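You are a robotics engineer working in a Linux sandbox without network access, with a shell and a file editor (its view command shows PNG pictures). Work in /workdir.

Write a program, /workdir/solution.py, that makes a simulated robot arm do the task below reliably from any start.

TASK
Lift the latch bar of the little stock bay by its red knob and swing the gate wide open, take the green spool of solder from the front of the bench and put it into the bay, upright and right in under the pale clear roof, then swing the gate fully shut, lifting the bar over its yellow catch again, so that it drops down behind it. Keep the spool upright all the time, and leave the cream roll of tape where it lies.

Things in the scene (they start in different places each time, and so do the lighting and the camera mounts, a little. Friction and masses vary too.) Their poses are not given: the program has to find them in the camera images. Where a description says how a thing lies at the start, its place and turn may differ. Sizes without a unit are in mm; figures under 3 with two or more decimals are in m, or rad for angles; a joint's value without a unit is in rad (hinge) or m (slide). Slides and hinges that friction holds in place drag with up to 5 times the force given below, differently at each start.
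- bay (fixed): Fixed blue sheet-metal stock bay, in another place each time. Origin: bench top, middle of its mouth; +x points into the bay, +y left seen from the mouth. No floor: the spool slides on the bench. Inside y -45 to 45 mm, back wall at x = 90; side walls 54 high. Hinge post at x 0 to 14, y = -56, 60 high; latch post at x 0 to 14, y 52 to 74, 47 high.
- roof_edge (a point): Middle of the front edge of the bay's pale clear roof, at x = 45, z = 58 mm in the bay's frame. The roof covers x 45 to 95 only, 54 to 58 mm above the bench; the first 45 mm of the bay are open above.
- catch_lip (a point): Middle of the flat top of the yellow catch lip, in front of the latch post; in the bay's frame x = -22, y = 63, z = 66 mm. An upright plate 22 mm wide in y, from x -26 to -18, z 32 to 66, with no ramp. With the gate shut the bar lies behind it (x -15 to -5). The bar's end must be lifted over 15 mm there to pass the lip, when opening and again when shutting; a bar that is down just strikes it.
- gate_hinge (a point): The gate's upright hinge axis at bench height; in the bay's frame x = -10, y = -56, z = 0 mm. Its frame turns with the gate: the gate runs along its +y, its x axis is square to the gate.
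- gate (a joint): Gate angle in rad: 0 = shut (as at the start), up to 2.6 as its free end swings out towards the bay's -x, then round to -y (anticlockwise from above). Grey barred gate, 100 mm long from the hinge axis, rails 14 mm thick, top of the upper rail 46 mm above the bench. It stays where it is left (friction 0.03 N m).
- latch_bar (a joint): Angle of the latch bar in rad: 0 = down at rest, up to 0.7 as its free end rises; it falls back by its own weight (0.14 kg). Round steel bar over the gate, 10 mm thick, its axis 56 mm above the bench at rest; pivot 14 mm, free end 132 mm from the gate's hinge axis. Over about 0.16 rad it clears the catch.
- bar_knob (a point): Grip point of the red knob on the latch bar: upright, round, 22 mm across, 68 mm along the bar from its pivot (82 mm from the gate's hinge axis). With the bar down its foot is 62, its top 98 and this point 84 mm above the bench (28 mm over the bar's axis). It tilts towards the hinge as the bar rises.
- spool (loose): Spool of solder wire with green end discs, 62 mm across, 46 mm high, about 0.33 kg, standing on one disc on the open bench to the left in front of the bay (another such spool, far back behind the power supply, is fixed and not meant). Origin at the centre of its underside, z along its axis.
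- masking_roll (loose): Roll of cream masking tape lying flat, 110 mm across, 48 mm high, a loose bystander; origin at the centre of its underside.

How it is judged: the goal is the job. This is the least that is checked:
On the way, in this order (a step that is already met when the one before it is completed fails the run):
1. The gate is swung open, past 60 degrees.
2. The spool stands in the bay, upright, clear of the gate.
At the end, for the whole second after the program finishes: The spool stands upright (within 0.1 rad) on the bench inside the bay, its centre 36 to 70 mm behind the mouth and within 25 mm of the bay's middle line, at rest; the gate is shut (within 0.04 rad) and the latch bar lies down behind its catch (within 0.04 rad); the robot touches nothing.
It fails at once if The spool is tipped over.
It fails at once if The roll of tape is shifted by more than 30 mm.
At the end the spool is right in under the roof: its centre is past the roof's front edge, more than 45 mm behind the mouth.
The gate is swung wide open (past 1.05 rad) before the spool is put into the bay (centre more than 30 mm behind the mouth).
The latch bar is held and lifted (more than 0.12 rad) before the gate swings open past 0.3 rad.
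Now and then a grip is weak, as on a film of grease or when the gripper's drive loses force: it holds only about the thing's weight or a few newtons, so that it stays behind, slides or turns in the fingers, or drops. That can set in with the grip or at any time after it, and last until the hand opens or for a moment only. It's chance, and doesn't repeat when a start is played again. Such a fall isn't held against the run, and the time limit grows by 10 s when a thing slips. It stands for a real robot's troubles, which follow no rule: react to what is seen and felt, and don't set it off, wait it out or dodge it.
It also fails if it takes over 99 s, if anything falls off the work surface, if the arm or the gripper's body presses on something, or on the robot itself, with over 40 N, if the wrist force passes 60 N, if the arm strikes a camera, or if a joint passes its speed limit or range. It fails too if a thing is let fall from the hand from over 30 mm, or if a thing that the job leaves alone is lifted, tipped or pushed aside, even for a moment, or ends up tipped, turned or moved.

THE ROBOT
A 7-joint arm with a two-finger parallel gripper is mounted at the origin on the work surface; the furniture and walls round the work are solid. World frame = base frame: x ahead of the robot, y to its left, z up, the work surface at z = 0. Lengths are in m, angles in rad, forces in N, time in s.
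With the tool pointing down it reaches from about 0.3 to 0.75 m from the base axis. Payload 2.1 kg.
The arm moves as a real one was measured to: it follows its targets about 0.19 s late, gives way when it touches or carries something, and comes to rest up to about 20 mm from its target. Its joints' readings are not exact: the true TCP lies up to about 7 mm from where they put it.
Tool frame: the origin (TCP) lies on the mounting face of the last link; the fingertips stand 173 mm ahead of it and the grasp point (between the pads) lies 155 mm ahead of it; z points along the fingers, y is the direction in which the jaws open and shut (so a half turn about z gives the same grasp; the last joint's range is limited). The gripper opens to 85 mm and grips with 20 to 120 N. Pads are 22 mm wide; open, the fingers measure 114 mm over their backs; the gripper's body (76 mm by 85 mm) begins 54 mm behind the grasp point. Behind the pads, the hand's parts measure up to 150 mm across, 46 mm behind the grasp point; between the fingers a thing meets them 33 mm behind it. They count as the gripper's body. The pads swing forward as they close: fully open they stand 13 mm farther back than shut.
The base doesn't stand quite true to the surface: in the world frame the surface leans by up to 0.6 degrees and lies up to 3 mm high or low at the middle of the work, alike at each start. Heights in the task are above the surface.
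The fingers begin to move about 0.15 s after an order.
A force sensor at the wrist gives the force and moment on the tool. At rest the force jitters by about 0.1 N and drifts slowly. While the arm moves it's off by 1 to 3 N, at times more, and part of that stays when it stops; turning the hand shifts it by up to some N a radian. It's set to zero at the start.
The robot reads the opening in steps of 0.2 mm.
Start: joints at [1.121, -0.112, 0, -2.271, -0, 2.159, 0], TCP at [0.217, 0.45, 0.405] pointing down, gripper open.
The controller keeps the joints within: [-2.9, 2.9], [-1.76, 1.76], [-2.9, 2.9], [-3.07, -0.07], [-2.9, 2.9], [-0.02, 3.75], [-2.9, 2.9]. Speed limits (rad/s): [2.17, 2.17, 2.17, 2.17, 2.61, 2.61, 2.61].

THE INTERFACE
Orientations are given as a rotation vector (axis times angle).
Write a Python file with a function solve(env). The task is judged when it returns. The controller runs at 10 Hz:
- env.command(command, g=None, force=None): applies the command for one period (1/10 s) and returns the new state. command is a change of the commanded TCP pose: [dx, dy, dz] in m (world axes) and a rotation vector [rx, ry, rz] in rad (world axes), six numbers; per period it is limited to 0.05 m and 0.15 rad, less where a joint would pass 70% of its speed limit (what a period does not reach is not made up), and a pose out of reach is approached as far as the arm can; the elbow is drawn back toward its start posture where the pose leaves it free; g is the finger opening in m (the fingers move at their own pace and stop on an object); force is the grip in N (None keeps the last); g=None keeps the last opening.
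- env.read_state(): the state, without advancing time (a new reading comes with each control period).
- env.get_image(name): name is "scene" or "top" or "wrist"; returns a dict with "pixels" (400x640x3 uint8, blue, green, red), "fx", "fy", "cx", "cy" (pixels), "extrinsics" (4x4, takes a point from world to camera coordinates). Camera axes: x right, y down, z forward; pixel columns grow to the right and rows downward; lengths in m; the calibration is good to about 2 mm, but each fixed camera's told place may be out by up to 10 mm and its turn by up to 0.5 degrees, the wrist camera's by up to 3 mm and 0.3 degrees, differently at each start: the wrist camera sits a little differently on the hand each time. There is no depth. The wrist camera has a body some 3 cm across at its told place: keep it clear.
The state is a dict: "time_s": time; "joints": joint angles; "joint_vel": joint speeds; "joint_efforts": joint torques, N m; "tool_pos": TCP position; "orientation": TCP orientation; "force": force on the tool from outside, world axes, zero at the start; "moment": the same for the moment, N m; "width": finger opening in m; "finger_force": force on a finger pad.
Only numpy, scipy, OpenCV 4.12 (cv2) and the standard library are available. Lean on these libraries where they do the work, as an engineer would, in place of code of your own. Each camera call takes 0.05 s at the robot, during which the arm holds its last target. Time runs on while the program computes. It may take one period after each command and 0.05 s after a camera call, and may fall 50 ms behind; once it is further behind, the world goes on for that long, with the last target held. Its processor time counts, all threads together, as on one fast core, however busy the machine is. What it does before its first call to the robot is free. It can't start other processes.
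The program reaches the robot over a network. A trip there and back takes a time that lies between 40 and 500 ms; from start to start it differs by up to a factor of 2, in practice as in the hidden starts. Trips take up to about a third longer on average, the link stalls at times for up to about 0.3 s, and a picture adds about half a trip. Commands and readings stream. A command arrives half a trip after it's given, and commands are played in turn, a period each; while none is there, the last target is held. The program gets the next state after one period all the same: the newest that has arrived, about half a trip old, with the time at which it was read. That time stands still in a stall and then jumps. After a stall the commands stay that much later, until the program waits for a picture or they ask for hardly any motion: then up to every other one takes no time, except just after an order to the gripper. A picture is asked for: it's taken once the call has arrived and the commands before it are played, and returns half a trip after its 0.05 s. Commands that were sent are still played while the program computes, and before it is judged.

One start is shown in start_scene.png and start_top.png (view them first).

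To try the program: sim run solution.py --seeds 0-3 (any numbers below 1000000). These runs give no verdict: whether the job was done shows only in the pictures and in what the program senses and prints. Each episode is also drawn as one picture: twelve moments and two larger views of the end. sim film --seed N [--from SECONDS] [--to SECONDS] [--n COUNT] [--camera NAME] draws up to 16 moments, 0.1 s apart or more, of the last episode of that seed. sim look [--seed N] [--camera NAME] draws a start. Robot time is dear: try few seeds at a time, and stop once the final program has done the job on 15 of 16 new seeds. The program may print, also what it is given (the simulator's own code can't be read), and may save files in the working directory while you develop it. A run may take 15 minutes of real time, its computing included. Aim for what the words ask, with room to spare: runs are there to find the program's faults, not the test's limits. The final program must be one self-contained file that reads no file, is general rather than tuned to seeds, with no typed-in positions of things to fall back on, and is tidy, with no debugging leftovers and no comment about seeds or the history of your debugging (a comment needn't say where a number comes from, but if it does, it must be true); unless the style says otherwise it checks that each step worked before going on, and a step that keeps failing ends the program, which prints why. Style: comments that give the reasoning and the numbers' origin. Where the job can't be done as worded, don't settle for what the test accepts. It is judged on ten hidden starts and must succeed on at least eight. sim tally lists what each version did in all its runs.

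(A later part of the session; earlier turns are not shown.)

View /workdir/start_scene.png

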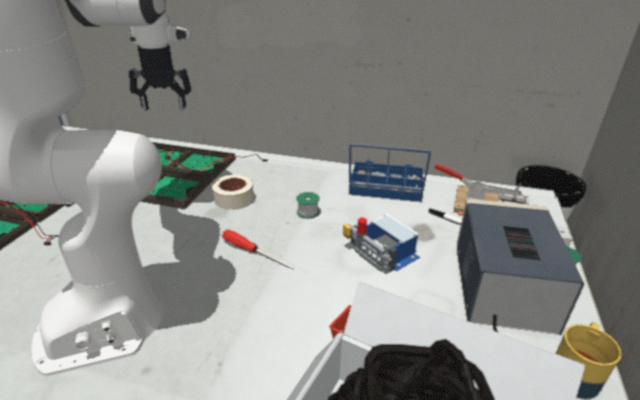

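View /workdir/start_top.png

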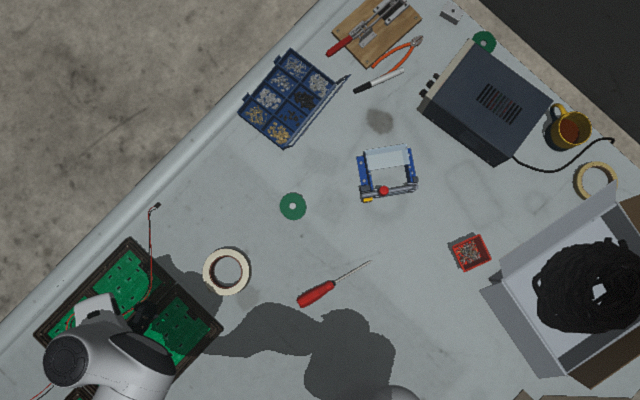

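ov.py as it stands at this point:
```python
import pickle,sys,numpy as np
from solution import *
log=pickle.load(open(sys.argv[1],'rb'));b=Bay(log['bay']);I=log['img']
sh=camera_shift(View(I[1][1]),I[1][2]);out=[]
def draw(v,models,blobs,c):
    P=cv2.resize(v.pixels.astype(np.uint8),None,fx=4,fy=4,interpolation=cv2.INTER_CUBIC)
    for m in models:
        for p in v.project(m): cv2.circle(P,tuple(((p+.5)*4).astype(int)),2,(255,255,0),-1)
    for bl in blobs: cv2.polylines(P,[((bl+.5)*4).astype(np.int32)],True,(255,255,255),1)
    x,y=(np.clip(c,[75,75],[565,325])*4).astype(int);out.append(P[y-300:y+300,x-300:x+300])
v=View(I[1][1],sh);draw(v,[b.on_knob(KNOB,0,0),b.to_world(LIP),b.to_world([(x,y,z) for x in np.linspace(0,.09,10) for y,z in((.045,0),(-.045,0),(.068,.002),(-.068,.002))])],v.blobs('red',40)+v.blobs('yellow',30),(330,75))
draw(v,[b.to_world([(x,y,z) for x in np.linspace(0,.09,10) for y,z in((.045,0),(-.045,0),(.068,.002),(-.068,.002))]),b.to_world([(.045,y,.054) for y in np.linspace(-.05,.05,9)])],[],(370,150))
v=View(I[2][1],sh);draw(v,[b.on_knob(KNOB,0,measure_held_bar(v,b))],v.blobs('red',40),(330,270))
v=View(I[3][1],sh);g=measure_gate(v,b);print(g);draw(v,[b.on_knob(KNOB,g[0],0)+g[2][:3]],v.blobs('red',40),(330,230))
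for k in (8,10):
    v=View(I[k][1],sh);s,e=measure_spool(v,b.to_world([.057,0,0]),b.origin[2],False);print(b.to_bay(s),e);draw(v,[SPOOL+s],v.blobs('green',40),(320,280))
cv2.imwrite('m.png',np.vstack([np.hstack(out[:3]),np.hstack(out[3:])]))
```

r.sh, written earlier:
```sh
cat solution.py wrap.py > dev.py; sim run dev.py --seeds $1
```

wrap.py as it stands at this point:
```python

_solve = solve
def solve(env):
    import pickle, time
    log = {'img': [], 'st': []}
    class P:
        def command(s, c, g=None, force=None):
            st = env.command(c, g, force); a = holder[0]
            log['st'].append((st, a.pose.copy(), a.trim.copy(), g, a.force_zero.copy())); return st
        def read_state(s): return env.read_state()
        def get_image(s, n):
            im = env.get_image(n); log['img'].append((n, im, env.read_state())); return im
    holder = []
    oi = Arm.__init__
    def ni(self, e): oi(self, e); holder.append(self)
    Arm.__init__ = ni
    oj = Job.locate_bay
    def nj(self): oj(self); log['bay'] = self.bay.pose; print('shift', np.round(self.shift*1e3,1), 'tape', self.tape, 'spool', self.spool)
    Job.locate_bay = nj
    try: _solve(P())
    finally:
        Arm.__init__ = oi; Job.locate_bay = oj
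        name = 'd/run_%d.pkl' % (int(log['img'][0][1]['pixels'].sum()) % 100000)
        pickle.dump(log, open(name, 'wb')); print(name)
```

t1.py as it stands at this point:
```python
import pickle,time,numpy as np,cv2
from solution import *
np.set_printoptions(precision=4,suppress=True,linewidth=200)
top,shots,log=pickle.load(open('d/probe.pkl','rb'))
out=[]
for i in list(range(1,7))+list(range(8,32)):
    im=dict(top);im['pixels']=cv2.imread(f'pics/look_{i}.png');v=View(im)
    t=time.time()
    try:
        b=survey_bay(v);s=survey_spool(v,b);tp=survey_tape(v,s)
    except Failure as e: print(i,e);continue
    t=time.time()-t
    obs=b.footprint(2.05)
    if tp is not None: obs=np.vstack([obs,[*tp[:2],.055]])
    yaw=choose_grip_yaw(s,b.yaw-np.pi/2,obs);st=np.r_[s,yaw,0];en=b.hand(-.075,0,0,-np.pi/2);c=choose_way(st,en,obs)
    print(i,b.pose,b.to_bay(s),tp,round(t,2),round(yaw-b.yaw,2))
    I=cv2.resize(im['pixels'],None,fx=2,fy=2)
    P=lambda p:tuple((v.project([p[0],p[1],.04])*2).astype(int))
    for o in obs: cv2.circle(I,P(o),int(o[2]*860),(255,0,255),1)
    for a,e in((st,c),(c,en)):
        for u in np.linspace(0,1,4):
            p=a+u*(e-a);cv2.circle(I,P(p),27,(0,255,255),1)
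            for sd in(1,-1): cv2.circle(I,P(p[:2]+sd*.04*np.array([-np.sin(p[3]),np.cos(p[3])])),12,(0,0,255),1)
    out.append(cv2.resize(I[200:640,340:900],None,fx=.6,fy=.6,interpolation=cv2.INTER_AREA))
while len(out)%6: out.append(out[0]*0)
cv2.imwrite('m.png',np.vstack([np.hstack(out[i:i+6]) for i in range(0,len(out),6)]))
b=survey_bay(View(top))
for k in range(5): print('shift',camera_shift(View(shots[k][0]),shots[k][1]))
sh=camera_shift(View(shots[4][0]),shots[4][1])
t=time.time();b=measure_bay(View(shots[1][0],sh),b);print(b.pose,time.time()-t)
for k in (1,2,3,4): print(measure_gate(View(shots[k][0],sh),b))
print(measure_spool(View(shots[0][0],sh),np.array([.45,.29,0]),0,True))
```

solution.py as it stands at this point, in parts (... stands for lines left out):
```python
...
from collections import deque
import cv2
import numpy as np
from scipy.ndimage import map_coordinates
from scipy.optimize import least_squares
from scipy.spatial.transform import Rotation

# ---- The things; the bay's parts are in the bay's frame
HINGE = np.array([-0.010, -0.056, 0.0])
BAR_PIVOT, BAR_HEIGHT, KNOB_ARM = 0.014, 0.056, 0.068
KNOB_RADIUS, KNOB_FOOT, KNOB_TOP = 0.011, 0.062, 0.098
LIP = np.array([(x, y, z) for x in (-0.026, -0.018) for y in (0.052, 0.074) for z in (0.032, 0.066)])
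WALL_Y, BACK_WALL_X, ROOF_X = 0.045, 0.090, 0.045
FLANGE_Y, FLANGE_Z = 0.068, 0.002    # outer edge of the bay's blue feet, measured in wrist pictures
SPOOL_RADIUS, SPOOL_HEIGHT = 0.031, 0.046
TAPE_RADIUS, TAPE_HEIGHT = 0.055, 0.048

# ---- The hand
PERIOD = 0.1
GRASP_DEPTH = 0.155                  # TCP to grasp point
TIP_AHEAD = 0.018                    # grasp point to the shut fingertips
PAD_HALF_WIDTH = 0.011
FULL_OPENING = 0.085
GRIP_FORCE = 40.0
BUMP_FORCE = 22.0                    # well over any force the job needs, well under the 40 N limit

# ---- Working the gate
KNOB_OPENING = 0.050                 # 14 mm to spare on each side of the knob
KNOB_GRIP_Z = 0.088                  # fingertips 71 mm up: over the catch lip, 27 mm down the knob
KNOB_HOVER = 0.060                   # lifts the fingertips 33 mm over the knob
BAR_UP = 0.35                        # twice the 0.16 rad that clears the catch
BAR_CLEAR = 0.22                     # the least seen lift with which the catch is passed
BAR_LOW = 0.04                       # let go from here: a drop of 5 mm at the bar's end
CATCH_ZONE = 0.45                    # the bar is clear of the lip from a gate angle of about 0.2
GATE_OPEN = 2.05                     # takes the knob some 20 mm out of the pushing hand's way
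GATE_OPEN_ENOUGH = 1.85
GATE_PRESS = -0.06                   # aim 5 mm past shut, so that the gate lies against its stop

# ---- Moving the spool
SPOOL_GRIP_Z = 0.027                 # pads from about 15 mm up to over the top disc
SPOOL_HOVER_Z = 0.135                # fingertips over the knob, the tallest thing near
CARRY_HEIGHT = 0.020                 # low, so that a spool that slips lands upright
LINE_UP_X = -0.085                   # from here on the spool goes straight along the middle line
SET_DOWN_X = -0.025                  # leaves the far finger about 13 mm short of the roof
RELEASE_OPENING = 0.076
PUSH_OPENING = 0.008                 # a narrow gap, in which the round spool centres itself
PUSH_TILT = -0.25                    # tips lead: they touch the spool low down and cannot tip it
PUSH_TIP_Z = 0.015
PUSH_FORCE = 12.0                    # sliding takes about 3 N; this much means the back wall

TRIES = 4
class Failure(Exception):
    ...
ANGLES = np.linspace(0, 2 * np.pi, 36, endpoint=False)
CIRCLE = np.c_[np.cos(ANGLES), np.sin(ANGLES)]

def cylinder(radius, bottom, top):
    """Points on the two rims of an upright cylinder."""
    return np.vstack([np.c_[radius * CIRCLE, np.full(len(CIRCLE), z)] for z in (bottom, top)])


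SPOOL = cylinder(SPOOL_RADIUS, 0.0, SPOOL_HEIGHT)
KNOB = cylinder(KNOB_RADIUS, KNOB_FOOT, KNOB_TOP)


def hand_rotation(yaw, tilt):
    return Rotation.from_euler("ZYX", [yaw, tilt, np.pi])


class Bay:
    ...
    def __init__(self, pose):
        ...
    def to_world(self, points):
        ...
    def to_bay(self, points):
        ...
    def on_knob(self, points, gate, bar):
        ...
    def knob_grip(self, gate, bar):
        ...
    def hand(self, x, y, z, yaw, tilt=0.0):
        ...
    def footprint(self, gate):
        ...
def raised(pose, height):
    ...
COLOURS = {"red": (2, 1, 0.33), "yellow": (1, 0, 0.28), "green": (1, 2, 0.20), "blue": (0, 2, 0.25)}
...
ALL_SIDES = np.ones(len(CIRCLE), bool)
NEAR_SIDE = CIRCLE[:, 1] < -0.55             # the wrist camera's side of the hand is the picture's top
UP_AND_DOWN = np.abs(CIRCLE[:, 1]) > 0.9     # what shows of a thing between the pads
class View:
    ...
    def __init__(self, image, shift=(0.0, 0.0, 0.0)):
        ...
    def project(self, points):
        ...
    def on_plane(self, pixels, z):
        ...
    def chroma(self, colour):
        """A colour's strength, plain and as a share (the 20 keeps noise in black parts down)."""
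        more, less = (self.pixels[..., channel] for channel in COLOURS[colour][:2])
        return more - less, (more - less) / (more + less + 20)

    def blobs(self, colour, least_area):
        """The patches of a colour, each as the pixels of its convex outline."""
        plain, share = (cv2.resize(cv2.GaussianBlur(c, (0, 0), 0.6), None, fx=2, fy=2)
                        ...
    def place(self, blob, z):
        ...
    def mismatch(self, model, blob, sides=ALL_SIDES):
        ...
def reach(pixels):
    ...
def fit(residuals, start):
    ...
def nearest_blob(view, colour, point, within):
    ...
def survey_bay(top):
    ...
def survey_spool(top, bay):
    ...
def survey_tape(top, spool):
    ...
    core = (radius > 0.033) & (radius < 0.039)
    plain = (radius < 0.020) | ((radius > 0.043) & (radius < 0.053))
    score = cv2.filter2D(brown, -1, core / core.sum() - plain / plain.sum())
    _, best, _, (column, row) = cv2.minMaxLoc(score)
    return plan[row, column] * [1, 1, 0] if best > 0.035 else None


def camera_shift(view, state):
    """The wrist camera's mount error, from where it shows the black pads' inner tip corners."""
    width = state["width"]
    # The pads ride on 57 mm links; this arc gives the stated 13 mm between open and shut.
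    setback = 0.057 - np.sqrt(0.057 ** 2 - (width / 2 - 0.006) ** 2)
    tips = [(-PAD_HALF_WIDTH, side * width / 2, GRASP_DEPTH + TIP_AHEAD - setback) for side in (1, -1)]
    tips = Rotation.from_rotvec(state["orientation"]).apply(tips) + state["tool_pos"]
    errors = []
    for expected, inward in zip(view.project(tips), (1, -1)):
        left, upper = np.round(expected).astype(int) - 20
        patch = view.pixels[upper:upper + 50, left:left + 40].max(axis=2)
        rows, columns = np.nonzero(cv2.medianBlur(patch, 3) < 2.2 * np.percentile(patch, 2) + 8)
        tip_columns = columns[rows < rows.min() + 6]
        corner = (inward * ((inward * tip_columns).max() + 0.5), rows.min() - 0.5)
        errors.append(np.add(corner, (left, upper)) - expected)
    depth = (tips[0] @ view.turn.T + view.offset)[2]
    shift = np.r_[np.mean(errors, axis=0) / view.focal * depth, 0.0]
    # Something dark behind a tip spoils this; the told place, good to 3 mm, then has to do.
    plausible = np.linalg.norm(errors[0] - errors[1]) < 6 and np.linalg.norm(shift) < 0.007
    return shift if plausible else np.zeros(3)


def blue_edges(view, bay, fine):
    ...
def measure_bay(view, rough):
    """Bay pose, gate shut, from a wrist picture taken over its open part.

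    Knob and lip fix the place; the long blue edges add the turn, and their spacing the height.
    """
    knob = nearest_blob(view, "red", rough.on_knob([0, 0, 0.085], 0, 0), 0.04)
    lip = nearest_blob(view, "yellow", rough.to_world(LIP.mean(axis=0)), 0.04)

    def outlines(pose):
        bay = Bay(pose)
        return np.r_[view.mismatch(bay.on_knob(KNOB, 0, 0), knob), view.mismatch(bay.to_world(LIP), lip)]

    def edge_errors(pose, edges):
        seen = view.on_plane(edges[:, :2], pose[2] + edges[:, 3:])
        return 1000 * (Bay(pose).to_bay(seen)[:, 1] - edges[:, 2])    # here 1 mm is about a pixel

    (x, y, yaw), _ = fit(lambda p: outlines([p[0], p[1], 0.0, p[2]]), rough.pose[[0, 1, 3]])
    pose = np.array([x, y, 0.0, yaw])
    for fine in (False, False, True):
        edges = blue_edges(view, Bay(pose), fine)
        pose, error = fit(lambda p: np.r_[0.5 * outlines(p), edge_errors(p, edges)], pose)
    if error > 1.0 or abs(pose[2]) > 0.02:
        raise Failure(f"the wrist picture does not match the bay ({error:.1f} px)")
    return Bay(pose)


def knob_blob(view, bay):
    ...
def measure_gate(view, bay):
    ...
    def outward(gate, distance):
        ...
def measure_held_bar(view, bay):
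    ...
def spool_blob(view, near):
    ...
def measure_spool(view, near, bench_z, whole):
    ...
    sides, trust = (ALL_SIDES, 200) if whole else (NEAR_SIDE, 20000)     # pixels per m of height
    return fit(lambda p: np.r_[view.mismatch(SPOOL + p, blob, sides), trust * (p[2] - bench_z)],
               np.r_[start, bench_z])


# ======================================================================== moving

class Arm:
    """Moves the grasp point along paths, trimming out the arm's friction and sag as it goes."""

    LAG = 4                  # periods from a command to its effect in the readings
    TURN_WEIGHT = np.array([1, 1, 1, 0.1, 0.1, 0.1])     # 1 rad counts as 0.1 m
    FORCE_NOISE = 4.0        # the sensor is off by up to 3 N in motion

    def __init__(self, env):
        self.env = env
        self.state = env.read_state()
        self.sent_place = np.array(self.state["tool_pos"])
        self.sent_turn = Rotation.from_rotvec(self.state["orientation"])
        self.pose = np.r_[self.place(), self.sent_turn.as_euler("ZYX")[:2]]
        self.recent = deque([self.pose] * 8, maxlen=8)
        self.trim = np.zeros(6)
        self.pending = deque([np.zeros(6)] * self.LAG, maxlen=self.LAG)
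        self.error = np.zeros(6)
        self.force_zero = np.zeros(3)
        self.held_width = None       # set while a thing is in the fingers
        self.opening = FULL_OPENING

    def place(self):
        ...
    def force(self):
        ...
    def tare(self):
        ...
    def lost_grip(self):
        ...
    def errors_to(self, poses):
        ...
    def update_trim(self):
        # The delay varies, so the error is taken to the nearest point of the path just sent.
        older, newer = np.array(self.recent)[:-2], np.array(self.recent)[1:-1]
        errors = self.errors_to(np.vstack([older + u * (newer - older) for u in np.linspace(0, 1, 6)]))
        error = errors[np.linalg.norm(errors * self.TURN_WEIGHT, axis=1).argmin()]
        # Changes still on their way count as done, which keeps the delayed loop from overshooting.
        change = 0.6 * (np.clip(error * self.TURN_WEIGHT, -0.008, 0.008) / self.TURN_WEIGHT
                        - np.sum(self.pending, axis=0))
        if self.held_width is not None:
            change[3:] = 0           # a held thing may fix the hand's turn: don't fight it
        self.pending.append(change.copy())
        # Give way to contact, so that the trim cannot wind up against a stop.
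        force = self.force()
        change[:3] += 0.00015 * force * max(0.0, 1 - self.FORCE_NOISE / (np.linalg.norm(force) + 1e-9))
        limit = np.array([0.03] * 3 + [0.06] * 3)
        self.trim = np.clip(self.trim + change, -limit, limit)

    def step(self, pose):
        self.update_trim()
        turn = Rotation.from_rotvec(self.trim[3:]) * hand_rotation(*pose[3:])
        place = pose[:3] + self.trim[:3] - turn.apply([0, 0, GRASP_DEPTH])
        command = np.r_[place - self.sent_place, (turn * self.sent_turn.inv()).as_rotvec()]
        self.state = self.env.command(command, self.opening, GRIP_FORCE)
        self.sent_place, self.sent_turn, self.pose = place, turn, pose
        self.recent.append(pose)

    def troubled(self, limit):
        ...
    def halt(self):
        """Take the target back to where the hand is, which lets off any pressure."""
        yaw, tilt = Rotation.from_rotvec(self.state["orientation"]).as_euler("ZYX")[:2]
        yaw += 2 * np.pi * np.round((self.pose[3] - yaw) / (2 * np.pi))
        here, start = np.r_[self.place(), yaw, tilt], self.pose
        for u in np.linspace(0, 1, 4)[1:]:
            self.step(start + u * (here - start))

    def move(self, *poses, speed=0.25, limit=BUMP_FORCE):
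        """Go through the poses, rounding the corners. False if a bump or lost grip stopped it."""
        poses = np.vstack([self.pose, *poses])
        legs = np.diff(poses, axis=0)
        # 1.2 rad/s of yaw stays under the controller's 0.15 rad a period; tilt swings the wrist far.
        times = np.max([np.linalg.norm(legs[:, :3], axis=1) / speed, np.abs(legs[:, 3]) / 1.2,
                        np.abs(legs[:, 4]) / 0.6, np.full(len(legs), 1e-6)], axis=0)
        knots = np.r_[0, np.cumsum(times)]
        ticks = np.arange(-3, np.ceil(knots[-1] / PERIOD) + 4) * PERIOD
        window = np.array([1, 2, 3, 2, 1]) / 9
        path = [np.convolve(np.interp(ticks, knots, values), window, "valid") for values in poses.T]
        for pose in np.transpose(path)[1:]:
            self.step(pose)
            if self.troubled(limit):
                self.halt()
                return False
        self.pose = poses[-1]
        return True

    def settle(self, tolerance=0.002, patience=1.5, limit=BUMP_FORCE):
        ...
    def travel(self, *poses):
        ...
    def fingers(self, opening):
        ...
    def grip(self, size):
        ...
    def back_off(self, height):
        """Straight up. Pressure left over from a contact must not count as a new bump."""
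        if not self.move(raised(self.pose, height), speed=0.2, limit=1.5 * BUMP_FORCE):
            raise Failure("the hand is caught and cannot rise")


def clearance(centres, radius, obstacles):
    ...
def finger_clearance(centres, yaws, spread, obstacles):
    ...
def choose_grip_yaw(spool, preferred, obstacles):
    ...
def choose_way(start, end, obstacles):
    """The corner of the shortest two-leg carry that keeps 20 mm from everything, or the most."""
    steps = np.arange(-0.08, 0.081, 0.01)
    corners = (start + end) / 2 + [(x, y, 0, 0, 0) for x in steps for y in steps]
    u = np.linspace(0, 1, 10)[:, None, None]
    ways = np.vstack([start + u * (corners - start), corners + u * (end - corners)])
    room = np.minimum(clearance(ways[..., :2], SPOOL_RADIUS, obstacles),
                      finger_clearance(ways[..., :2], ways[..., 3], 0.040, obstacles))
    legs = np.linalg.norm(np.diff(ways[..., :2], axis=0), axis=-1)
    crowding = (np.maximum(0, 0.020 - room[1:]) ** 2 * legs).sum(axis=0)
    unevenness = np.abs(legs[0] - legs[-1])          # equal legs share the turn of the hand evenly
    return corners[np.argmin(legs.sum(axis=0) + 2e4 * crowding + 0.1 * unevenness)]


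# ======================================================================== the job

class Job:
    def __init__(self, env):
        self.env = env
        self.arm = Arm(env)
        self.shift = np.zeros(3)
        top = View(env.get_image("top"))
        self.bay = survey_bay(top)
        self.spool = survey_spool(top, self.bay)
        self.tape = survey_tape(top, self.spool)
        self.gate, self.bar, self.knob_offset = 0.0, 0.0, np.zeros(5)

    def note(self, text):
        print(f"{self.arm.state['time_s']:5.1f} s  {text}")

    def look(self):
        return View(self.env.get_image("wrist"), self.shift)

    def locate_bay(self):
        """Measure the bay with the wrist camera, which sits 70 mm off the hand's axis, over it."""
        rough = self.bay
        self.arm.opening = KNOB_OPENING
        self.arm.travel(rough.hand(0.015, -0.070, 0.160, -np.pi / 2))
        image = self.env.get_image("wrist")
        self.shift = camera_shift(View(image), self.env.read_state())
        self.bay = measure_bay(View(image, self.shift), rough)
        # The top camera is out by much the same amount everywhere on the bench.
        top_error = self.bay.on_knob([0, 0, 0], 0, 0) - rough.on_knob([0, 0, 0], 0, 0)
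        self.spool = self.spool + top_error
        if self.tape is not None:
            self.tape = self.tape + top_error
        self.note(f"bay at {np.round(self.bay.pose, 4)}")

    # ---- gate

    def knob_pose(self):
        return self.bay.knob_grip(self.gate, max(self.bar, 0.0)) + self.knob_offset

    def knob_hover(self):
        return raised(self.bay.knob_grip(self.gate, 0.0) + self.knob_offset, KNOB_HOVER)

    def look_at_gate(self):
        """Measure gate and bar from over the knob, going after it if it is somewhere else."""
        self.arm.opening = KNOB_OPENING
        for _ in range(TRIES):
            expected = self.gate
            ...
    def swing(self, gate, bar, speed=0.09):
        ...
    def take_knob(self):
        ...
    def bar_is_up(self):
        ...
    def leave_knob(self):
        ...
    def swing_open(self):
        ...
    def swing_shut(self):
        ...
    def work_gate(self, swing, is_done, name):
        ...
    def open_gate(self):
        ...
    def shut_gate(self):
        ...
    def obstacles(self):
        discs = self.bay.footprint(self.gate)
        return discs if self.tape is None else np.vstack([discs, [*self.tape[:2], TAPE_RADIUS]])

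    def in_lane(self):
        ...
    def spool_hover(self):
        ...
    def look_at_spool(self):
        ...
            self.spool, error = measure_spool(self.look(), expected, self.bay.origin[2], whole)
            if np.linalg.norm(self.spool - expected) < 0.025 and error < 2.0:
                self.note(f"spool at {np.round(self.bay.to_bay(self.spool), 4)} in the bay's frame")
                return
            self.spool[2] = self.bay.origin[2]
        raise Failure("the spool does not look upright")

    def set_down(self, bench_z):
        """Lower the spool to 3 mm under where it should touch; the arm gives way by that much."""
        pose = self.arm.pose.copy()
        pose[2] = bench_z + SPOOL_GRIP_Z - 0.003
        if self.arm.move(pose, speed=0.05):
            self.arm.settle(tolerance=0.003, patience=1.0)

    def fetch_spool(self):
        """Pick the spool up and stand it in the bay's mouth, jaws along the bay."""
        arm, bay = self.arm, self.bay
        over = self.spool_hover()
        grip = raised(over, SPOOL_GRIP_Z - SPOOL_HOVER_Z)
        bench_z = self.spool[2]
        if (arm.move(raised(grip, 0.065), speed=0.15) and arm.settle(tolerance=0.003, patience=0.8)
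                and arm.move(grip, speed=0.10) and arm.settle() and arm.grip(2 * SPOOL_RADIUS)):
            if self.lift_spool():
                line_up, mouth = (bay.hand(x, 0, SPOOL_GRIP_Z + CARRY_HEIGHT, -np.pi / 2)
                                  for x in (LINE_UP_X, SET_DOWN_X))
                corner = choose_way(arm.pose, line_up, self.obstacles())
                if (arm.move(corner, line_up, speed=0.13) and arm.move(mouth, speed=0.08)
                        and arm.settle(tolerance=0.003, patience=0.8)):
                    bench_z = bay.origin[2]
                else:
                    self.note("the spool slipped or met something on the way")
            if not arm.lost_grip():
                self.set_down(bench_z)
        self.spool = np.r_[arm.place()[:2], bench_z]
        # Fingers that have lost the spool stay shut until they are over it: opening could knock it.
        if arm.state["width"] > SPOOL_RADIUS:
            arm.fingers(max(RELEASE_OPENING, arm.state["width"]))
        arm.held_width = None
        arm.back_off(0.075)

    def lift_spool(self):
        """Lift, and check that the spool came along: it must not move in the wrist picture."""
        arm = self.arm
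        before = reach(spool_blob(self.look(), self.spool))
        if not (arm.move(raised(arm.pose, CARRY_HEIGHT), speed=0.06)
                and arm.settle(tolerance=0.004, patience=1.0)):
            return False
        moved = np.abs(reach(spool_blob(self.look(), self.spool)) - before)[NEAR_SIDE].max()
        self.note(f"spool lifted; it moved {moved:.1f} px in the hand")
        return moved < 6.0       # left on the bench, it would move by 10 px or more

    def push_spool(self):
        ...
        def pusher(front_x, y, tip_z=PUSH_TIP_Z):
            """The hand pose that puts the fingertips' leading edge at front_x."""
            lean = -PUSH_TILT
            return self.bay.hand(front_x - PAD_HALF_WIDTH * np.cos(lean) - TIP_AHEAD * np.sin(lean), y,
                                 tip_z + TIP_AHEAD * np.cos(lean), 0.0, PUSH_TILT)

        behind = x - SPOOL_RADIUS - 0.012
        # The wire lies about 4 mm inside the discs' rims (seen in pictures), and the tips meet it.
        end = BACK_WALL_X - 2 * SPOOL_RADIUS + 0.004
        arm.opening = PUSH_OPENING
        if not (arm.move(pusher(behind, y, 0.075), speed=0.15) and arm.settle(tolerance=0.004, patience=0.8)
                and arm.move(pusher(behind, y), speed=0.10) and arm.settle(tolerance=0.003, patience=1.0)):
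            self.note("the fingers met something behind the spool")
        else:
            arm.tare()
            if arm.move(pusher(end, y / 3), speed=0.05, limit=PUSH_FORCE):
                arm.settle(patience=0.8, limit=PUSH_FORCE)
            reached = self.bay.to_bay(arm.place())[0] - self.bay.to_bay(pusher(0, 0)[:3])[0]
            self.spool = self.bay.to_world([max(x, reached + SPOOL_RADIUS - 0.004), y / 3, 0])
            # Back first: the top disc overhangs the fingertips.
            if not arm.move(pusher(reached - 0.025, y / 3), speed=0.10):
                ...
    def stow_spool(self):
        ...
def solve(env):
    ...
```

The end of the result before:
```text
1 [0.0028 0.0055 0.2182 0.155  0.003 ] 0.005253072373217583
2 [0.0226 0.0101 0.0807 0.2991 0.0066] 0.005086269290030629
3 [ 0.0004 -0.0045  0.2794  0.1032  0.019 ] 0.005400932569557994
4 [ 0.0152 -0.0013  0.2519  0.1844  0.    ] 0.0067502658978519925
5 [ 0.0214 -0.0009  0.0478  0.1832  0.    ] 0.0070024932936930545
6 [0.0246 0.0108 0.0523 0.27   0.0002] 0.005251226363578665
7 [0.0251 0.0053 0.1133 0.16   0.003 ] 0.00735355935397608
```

```bash
cd /workdir; python3 - <<'E'
s=open('solution.py').read()
def rep(a,b):
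    global s
    assert s.count(a)==1,(s.count(a),a); s=s.replace(a,b)
rep('''class Arm:
    """Moves the grasp point along paths, trimming out the arm's friction and sag as it goes."""
''','''# The arm's links as (a, d, quarter turns of alpha): the Franka Panda's modified Denavit-Hartenberg
# table, which reproduces this arm's TCP readings. The last link's face lies 0.107 further on.
LINKS = ((0, 0.333, 0), (0, 0, -1), (0, 0.316, 1), (0.0825, 0, 1), (-0.0825, 0.384, -1), (0, 0, 1), (0.088, 0, 1))


def jacobian(joints):
    """Motion and turn of the grasp point (6) for a turn of each joint (7)."""
    turns = Rotation.from_euler("XZ", np.c_[np.array(LINKS)[:, 2] * np.pi / 2, joints]).as_matrix()
    frame, origin = np.eye(3), np.zeros(3)
    axes, origins = [], []
    for (a, d, _), turn in zip(LINKS, turns):
        origin = origin + a * frame[:, 0] + d * (frame @ turn)[:, 2]
        frame = frame @ turn
        axes.append(frame[:, 2])
        origins.append(origin)
    grasp = origin + (0.107 + GRASP_DEPTH) * frame[:, 2]
    return np.vstack([np.cross(axes, grasp - np.array(origins)).T, np.transpose(axes)])


def pose_change(start, end):
    """Motion and rotation vector from one hand pose to another."""
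    turn = hand_rotation(*end[3:]) * hand_rotation(*start[3:]).inv()
    return np.r_[end[:3] - start[:3], turn.as_rotvec()]


class Arm:
    """Moves the grasp point along paths.

    A joint sticks until its target is some way ahead, which throws the hand 15 mm off line when
    it turns back. So each joint's target leads by that much in the direction it is to move, and
    a slower feedback trim takes out what remains.
    """

    # A little under the dead bands fitted to logged moves: leading by too much makes a joint hunt.
    STICTION = np.array([0.002, 0.018, 0.002, 0.013, 0.016, 0.021, 0.020])
    GAIN=0.6; G1=6; G2=2''')
rep('''        self.trim = np.zeros(6)
''','''        self.trim = np.zeros(6)
        self.lead = np.zeros(7)
''')
rep("change = 0.6 * (","change = self.GAIN * (")
rep('''        self.trim = np.clip(self.trim + change, -limit, limit)

    def step(self, pose):
        self.update_trim()
        turn = Rotation.from_rotvec(self.trim[3:]) * hand_rotation(*pose[3:])
        place = pose[:3] + self.trim[:3] - turn.apply([0, 0, GRASP_DEPTH])
''','''        self.trim = np.clip(self.trim + change, -limit, limit)
        return change

    def step(self, pose):
        change = self.update_trim()
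        motion = jacobian(self.state["joints"])
        wanted = self.G1 * pose_change(self.pose, pose) + self.G2 * change
        self.lead = np.clip(self.lead + np.linalg.pinv(motion) @ wanted, -self.STICTION, self.STICTION)
        extra = self.trim + motion @ self.lead
        turn = Rotation.from_rotvec(extra[3:]) * hand_rotation(*pose[3:])
        place = pose[:3] + extra[:3] - turn.apply([0, 0, GRASP_DEPTH])
''')
open('solution.py','w').write(s)
E
cat > osim.py <<'E'
import numpy as np,pickle
from solution import *
src=open('fr.py').read();exec(src[src.index('DH='):src.index('log=')])
def fkR(q):
    Rm=np.eye(3)
    for t in Rotation.from_euler('XZ',np.c_[np.array(DH)[:,2]*np.pi/2,q]).as_matrix(): Rm=Rm@t
    return Rm
st0=pickle.load(open('d/run_48029.pkl','rb'))['st'][0][0]
off=fkR(st0['joints']).T@Rotation.from_rotvec(st0['orientation']).as_matrix()
class Env:
    def __init__(s,fs,lat):
        s.q=st0['joints'].copy();s.qc=s.q.copy();s.D=np.array([.003,.021,.003,.015,.02,.025,.023])*fs;s.o=np.array([0,.008,0,0,0,.008,.003])
        s.p=st0['tool_pos'].copy();s.r=Rotation.from_rotvec(st0['orientation']);s.buf=[s.qc.copy()]*lat;s.t=0;s.v=np.zeros(7);s.log=[]
    def read_state(s):
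        t,J=jac(s.q);r=Rotation.from_matrix(fkR(s.q)@off)
        return dict(time_s=s.t,joints=s.q.copy(),joint_vel=s.v,tool_pos=t-r.apply([0,0,.155]),orientation=r.as_rotvec(),force=np.zeros(3),width=.085)
    def command(s,c,g,f):
        s.p=s.p+c[:3];s.r=Rotation.from_rotvec(c[3:])*s.r
        for _ in range(2):
            t,J=jac(s.qc);s.qc=s.qc+np.linalg.pinv(J)@np.r_[s.p+s.r.apply([0,0,.155])-t,(s.r*Rotation.from_matrix(fkR(s.qc)@off).inv()).as_rotvec()]
        s.buf.append(s.qc);u=s.buf.pop(0)
        e=u+s.o-s.q;d=np.sign(e)*np.maximum(abs(e)-s.D,0)*np.array([.45,.55,.45,.45,.65,.65,.6]);s.q=s.q+d;s.v=d*8;s.t+=.1
        s.log.append(jac(s.q)[0]);return s.read_state()
def test(fs,lat):
    e=Env(fs,lat);a=Arm(e);P=lambda x,y,z,yaw=-1.57:np.array([x,y,z,yaw,0]);cross=[];tt=0;fin=[]
    a.travel(P(.55,0,.15));a.settle()
    for p,v in((P(.55,0,.03),.1),(P(.55,0,.05),.06),(P(.49,0,.05),.1),(P(.55,0,.05),.08),(P(.55,0,.027),.05),(P(.55,0,.1),.15),(P(.45,.2,.1),.2),(P(.45,.2,.03),.1)):
        p0=a.pose[:3].copy();n=len(e.log);a.move(p,speed=v);t=e.t;a.settle(patience=3);tt+=e.t-t
        for _ in range(5):a.step(a.pose)
        L=np.array(e.log[n:])-p0;u=(p[:3]-p0)/np.linalg.norm(p[:3]-p0);cross.append(np.linalg.norm(L-np.outer(L@u,u),axis=1).max()*1e3);fin.append(np.linalg.norm(np.array(e.log[-5:])-p[:3],axis=1).max()*1e3)
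    return '%4.1f/%4.1f t%4.1f f%3.1f'%(np.mean(cross),max(cross),tt,max(fin))
for G1,G2,gain in((0,0,.6),(6,0,.6),(6,1,.6),(6,2,.6),(6,2,.3),(6,4,.3),(3,2,.4),(12,2,.4),(6,1,.3)):
    Arm.G1,Arm.G2,Arm.GAIN=G1,G2,gain
    print(G1,G2,gain,' | '.join(test(fs,lat) for fs,lat in((1,2),(1,4),(.7,2),(.7,4),(1.3,2))))
E
time python3 osim.py
```

```text
0 0 0.6  6.4/10.5 t17.3 f7.6 |  8.4/11.6 t15.9 f7.7 |  5.0/ 7.7 t13.0 f2.0 |  6.2/ 8.5 t13.4 f7.2 |  8.1/12.5 t20.3 f14.2
6 0 0.6  3.2/ 5.2 t 8.7 f2.2 |  8.0/18.9 t13.6 f5.9 |  5.4/ 7.4 t12.3 f1.8 |  6.6/ 9.3 t13.9 f4.0 |  4.0/ 6.7 t 7.8 f4.3
6 1 0.6  3.1/ 4.5 t 5.5 f2.1 |  3.8/ 7.1 t 8.0 f5.0 |  4.1/ 6.3 t 5.9 f3.7 |  6.7/ 9.5 t13.3 f3.3 |  4.2/ 7.3 t 6.6 f3.8
6 2 0.6  3.2/ 5.5 t 4.6 f2.2 |  3.7/ 6.3 t 7.6 f7.0 |  4.1/ 5.3 t 5.7 f5.1 |  5.5/ 8.3 t10.1 f5.3 |  4.3/ 7.3 t 6.3 f3.6
6 2 0.3  3.1/ 4.6 t 5.1 f2.2 |  3.6/ 6.7 t 8.2 f7.0 |  4.4/ 5.9 t 5.5 f4.0 |  5.8/ 8.3 t11.1 f5.0 |  4.4/ 7.3 t 7.7 f4.7
6 4 0.3  3.1/ 4.8 t 5.2 f1.9 |  3.6/ 5.5 t 8.2 f4.0 |  4.2/ 5.9 t 4.5 f2.8 |  4.5/ 6.9 t 9.4 f3.8 |  4.4/ 7.3 t 7.9 f4.7
3 2 0.4  3.0/ 4.6 t 5.0 f2.2 |  4.0/ 7.4 t 8.0 f8.2 |  4.6/ 6.3 t 5.6 f3.5 |  6.3/ 9.2 t14.6 f11.6 |  4.3/ 7.0 t 7.4 f4.4
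12 2 0.4  2.9/ 4.6 t 4.6 f2.2 |  3.8/ 7.3 t 7.4 f8.2 |  3.8/ 5.6 t 4.2 f2.6 |  5.0/ 7.3 t11.4 f6.0 |  4.3/ 7.1 t 7.4 f4.4
6 1 0.3  3.2/ 4.8 t 6.3 f2.1 |  4.1/ 6.6 t 9.4 f4.3 |  4.3/ 6.2 t 6.0 f3.5 |  6.2/12.8 t15.9 f5.6 |  4.3/ 7.3 t 8.3 f4.7

real	0m13.994s
user	0m14.550s
sys	0m0.044s
```

```bash
cd /workdir; python3 - <<'E'
s=open('solution.py').read()
def rep(a,b):
    global s
    assert s.count(a)==1,(s.count(a),a); s=s.replace(a,b)
rep("    GAIN=0.6; G1=6; G2=2\n","")
rep("self.GAIN * (","0.4 * (")
rep('''        wanted = self.G1 * pose_change(self.pose, pose) + self.G2 * change
''','''        # These gains swing a joint's lead over within 1 to 2 mm of path, or 6 mm of trim.
        wanted = 10 * pose_change(self.pose, pose) + 3 * change
''')
rep('''KNOB_RADIUS, KNOB_FOOT, KNOB_TOP = 0.011, 0.062, 0.098
''','''KNOB_RADIUS, KNOB_TOP = 0.011, 0.098
KNOB_RED_FOOT = 0.065                # in pictures a dark collar hides the knob's lowest 3 mm
''')
rep("KNOB_RADIUS, KNOB_FOOT, KNOB_TOP)","KNOB_RADIUS, KNOB_RED_FOOT, KNOB_TOP)")
rep("BAR_UP = 0.35                        # twice the 0.16 rad that clears the catch","BAR_UP = 0.40                        # mid-range, and over twice the 0.16 that clears the catch")
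rep("SET_DOWN_X = -0.025                  # leaves the far finger about 13 mm short of the roof","SET_DOWN_X = -0.028                  # leaves the far finger about 15 mm short of the roof\nSPOOL_SAG = 0.007                    # how far the spool's weight pulls the arm down, from logged lifts")
rep('''        more, less = (self.pixels[..., channel] for channel in COLOURS[colour][:2])
        return more - less, (more - less) / (more + less + 20)
''','''        more, less = (self.pixels[..., channel] for channel in COLOURS[colour][:2])
        plain = more - less
        if colour == "green":        # the bay's blue has more green than red in it too
            plain = np.minimum(plain, 3 * (more - self.pixels[..., 0]))
        return plain, plain / (more + less + 20)
''')
rep('''def camera_shift(''','''def survey_clutter(top, bay, spool):
    """Points on the outlines of blue and red things near the way (parts rack, screwdriver)."""
    mask = np.uint8(sum(top.chroma(colour)[1] > COLOURS[colour][2] for colour in ("blue", "red")))
    contours, _ = cv2.findContours(mask, cv2.RETR_EXTERNAL, cv2.CHAIN_APPROX_NONE)
    points = top.on_plane(np.vstack([c[::4, 0] for c in contours if len(c) > 20]), 0.03)
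    x, y, _ = bay.to_bay(points).T
    is_bay = (np.abs(x - 0.035) < 0.075) & (np.abs(y) < 0.085)
    near = np.linalg.norm(points - (spool + bay.origin) / 2, axis=1) < 0.28
    return points[near & ~is_bay]


def camera_shift(''')
rep('''        left, upper = np.round(expected).astype(int) - 20
        patch = view.pixels[upper:upper + 50, left:left + 40].max(axis=2)''','''        left, upper = np.round(expected).astype(int) - (20, 14)
        patch = view.pixels[upper:upper + 44, left:left + 40].max(axis=2)''')
rep('''        self.tape = survey_tape(top, self.spool)
''','''        self.bystanders = np.array([(x, y, 0.005) for x, y, _ in survey_clutter(top, self.bay, self.spool)]
                                   ).reshape(-1, 3)
        tape = survey_tape(top, self.spool)
        if tape is not None:
            self.bystanders = np.vstack([self.bystanders, [*tape[:2], TAPE_RADIUS]])
''')
a=s.index("    def locate_bay(self):");b=s.index("    # ---- gate")
s=s[:a]+'''    def locate_bay(self):
        """Measure the bay with the wrist camera, which sits 70 mm off the hand's axis, over it."""
        rough = self.bay
        self.arm.opening = KNOB_OPENING
        for _ in range(TRIES):
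            expected = self.bay
            # The lean brings the lip well inside the picture; the fingertips show against bare bench.
            self.arm.travel(expected.hand(0.015, -0.045, 0.175, -np.pi / 2, 0.10))
            image = self.env.get_image("wrist")
            self.shift = camera_shift(View(image), self.env.read_state())
            self.bay, error = measure_bay(View(image, self.shift), expected)
            # From far off centre a wall hides its own foot, so look again from the right place.
            if error < 1.0 and np.linalg.norm((self.bay.origin - expected.origin)[:2]) < 0.015:
                break
        else:
            raise Failure("the wrist pictures do not match the bay")
        # The top camera is out by much the same amount everywhere on the bench.
        top_error = self.bay.on_knob([0, 0, 0], 0, 0) - rough.on_knob([0, 0, 0], 0, 0)
        self.spool = self.spool + top_error
        self.bystanders[:, :2] += top_error[:2]
        self.note(f"bay at {np.round(self.bay.pose, 4)}, fitted to {error:.2f} px")

'''+s[b:]
rep('''    if error > 1.0 or abs(pose[2]) > 0.02:
        raise Failure(f"the wrist picture does not match the bay ({error:.1f} px)")
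    return Bay(pose)
''','''    # Base tilt, joint readings and camera mount together put the bench at most about 15 mm off z = 0.
    pose[2] = np.clip(pose[2], -0.015, 0.015)
    return Bay(pose), error
''')
rep('''"""Bay pose, gate shut, from a wrist picture taken over its open part.''','''"""The bay, gate shut, and the fit's error in pixels, from a wrist picture over its open part.''')
rep('''        discs = self.bay.footprint(self.gate)
        return discs if self.tape is None else np.vstack([discs, [*self.tape[:2], TAPE_RADIUS]])
''','''        return np.vstack([self.bay.footprint(self.gate), self.bystanders])
''')
a=s.index("    def set_down(");b=s.index("    def fetch_spool")
s=s[:a]+'''    def set_down(self, bench_z):
        """Lower the spool until the bench takes its weight, about 3.3 N, off the wrist."""
        arm = self.arm
        arm.tare()
        touch = np.r_[arm.pose[:2], bench_z + SPOOL_GRIP_Z, arm.pose[3:]]
        # A spool that has slid down in the fingers lands early; the low force limit stops there.
        if arm.move(touch, speed=0.04, limit=7.0) and arm.settle(tolerance=0.003, patience=0.6, limit=7.0):
            for depth in np.arange(0.001, 0.0145, 0.001):
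                if arm.force()[2] > 2.5:
                    break
                arm.step(raised(touch, -depth))
        arm.accept_height()

'''+s[b:]
rep('''    def move(self, *poses''','''    def accept_height(self):
        """Call the hand's present height the wanted one, without changing what is commanded."""
        rise = self.place()[2] - self.pose[2]
        self.pose = raised(self.pose, rise)
        self.trim[2] -= rise
        self.recent.extend([self.pose] * self.recent.maxlen)

    def move(self, *poses''')
rep('''        arm.held_width = None
        arm.back_off(0.075)''','''        arm.held_width = None
        arm.tare()
        arm.back_off(0.075)''')
rep("speed=0.2, limit=1.5","speed=0.12, limit=1.5")
rep('''        if not (arm.move(raised(arm.pose, CARRY_HEIGHT), speed=0.06)
                and arm.settle(tolerance=0.004, patience=1.0)):
            return False
        moved = np.abs(reach(spool_blob(self.look(), self.spool)) - before)[NEAR_SIDE].max()
''','''        arm.trim[2] += SPOOL_SAG
        if not (arm.move(raised(arm.pose, CARRY_HEIGHT), speed=0.06) and arm.settle(tolerance=0.004)):
            return False
        arm.tare()
        moved = np.abs(reach(spool_blob(self.look(), self.spool)) - before).max()
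''')
rep("return moved < 6.0       # left on the bench, it would move by 10 px or more","return moved < 5.0       # left on the bench, its top disc would look 14 px smaller in radius")
rep('''            if not arm.move(pusher(reached - 0.025, y / 3), speed=0.10):''','''            if not (arm.move(pusher(reached - 0.025, y / 3), speed=0.08) and arm.settle(tolerance=0.010)):''')
open('solution.py','w').write(s)
w=open('wrap.py').read().replace("'tape', self.tape,","'tape', self.bystanders[-1], len(self.bystanders),");open('wrap.py','w').write(w)
t=open('t1.py').read()
t=t.replace("    if tp is not","    obs=np.vstack([obs,survey_clutter(v,b,s)*[1,1,0]+[0,0,.005]])\n    if tp is not").replace("-.075","-.085").replace("    print(i,b.pose","    0 and print(i,b.pose").replace("b=measure_bay(","b,_=measure_bay(")
open('t1.py','w').write(t)
E
python3 t1.py; cp m.png m2.png; python3 ov.py d/run_48029.pkl; sh r.sh 0-1
```

View /workdir/m2.png

```text
shift [0.001  0.0039 0.    ]
shift [0.0011 0.0041 0.    ]
shift [0.0014 0.0039 0.    ]
shift [0.0014 0.004  0.    ]
shift [0.0013 0.0037 0.    ]
[ 0.5002 -0.0282 -0.0004 -0.1365] 0.018401384353637695
(np.float64(0.0005001777126612539), np.float64(-0.02107686632828146), array([0., 0., 0., 0., 0.]))
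(np.float64(-0.005598856821239713), np.float64(-0.06566235563206917), array([0., 0., 0., 0., 0.]))
(np.float64(-0.012145350463923737), np.float64(-0.09050293404275181), array([0., 0., 0., 0., 0.]))
(np.float64(-0.01259025273682314), np.float64(-0.09049738280284754), array([0., 0., 0., 0., 0.]))
(array([ 0.4504,  0.2927, -0.003 ]), np.float64(0.1411604180291306))
(np.float64(2.0219542516875935), 0.0, array([-0.00367903, -0.0012338 ,  0.        ,  0.        ,  0.        ]))
[ 6.10873253e-02 -1.70074082e-04 -3.84837681e-09] 0.0863918075406449
[ 6.19181343e-02  4.62789097e-04 -3.47231199e-09] 0.06826857061555813
seed 0: ran (58.7 s, 0.2 s of it while the program computed)
  peaks (forces smoothed over 0.04 s; joint_speed as a share of its limit): {'wrist_N': 9.98, 'joint_speed': 0.64}
  printed:
      4.5 s  bay at [ 0.4994 -0.0268 -0.0022 -0.1331], fitted to 0.60 px
    shift [2.1 4.1 0. ] tape [0.33563177 0.31322458 0.055     ] 93 spool [ 0.44763177  0.28922458 -0.00215808]
      9.6 s  bar lifted to 0.34
     14.4 s  gate at 2.076, bar at 0.000
     18.6 s  spool at [-0.092   0.312   0.0014] in the bay's frame
     23.8 s  spool lifted; it moved 0.3 px in the hand
     33.9 s  spool at [-0.0276 -0.0028 -0.    ] in the bay's frame
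     44.5 s  spool at [0.0625 0.0021 0.    ] in the bay's frame
     46.1 s  gate at 2.073, bar at 0.000
     51.6 s  bar lifted to 0.34
     57.0 s  gate at -0.017, bar at -0.059
     57.0 s  done: the spool is under the roof and the gate is latched
    d/run_48029.pkl
seed 1: ran (60.16 s, 0.12 s of it while the program computed)
  peaks (forces smoothed over 0.04 s; joint_speed as a share of its limit): {'wrist_N': 12.47, 'joint_speed': 0.58}
  printed:
      5.6 s  bay at [ 0.4963 -0.0759 -0.0029  0.1397], fitted to 0.66 px
    shift [-1.2  3.1  0. ] tape [0.3515599  0.28314221 0.055     ] 78 spool [ 0.4295599   0.06714221 -0.00286378]
     10.6 s  bar lifted to 0.28
     15.5 s  gate at 2.031, bar at 0.000
     19.4 s  spool at [-0.0437  0.1515 -0.0064] in the bay's frame
     24.6 s  spool lifted; it moved 3.0 px in the hand
     34.6 s  spool at [-0.026   0.0019 -0.    ] in the bay's frame
     45.7 s  spool at [ 0.0629 -0.0064 -0.    ] in the bay's frame
     47.4 s  gate at 2.031, bar at 0.000
     53.1 s  bar lifted to 0.25
     58.5 s  gate at -0.029, bar at -0.055
     58.5 s  done: the spool is under the roof and the gate is latched
    d/run_26825.pkl
seed 0 drawn, picture: /workdir/pics/film_5_0.png
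seed 1 drawn, picture: /workdir/pics/film_5_1.png
2 run
```

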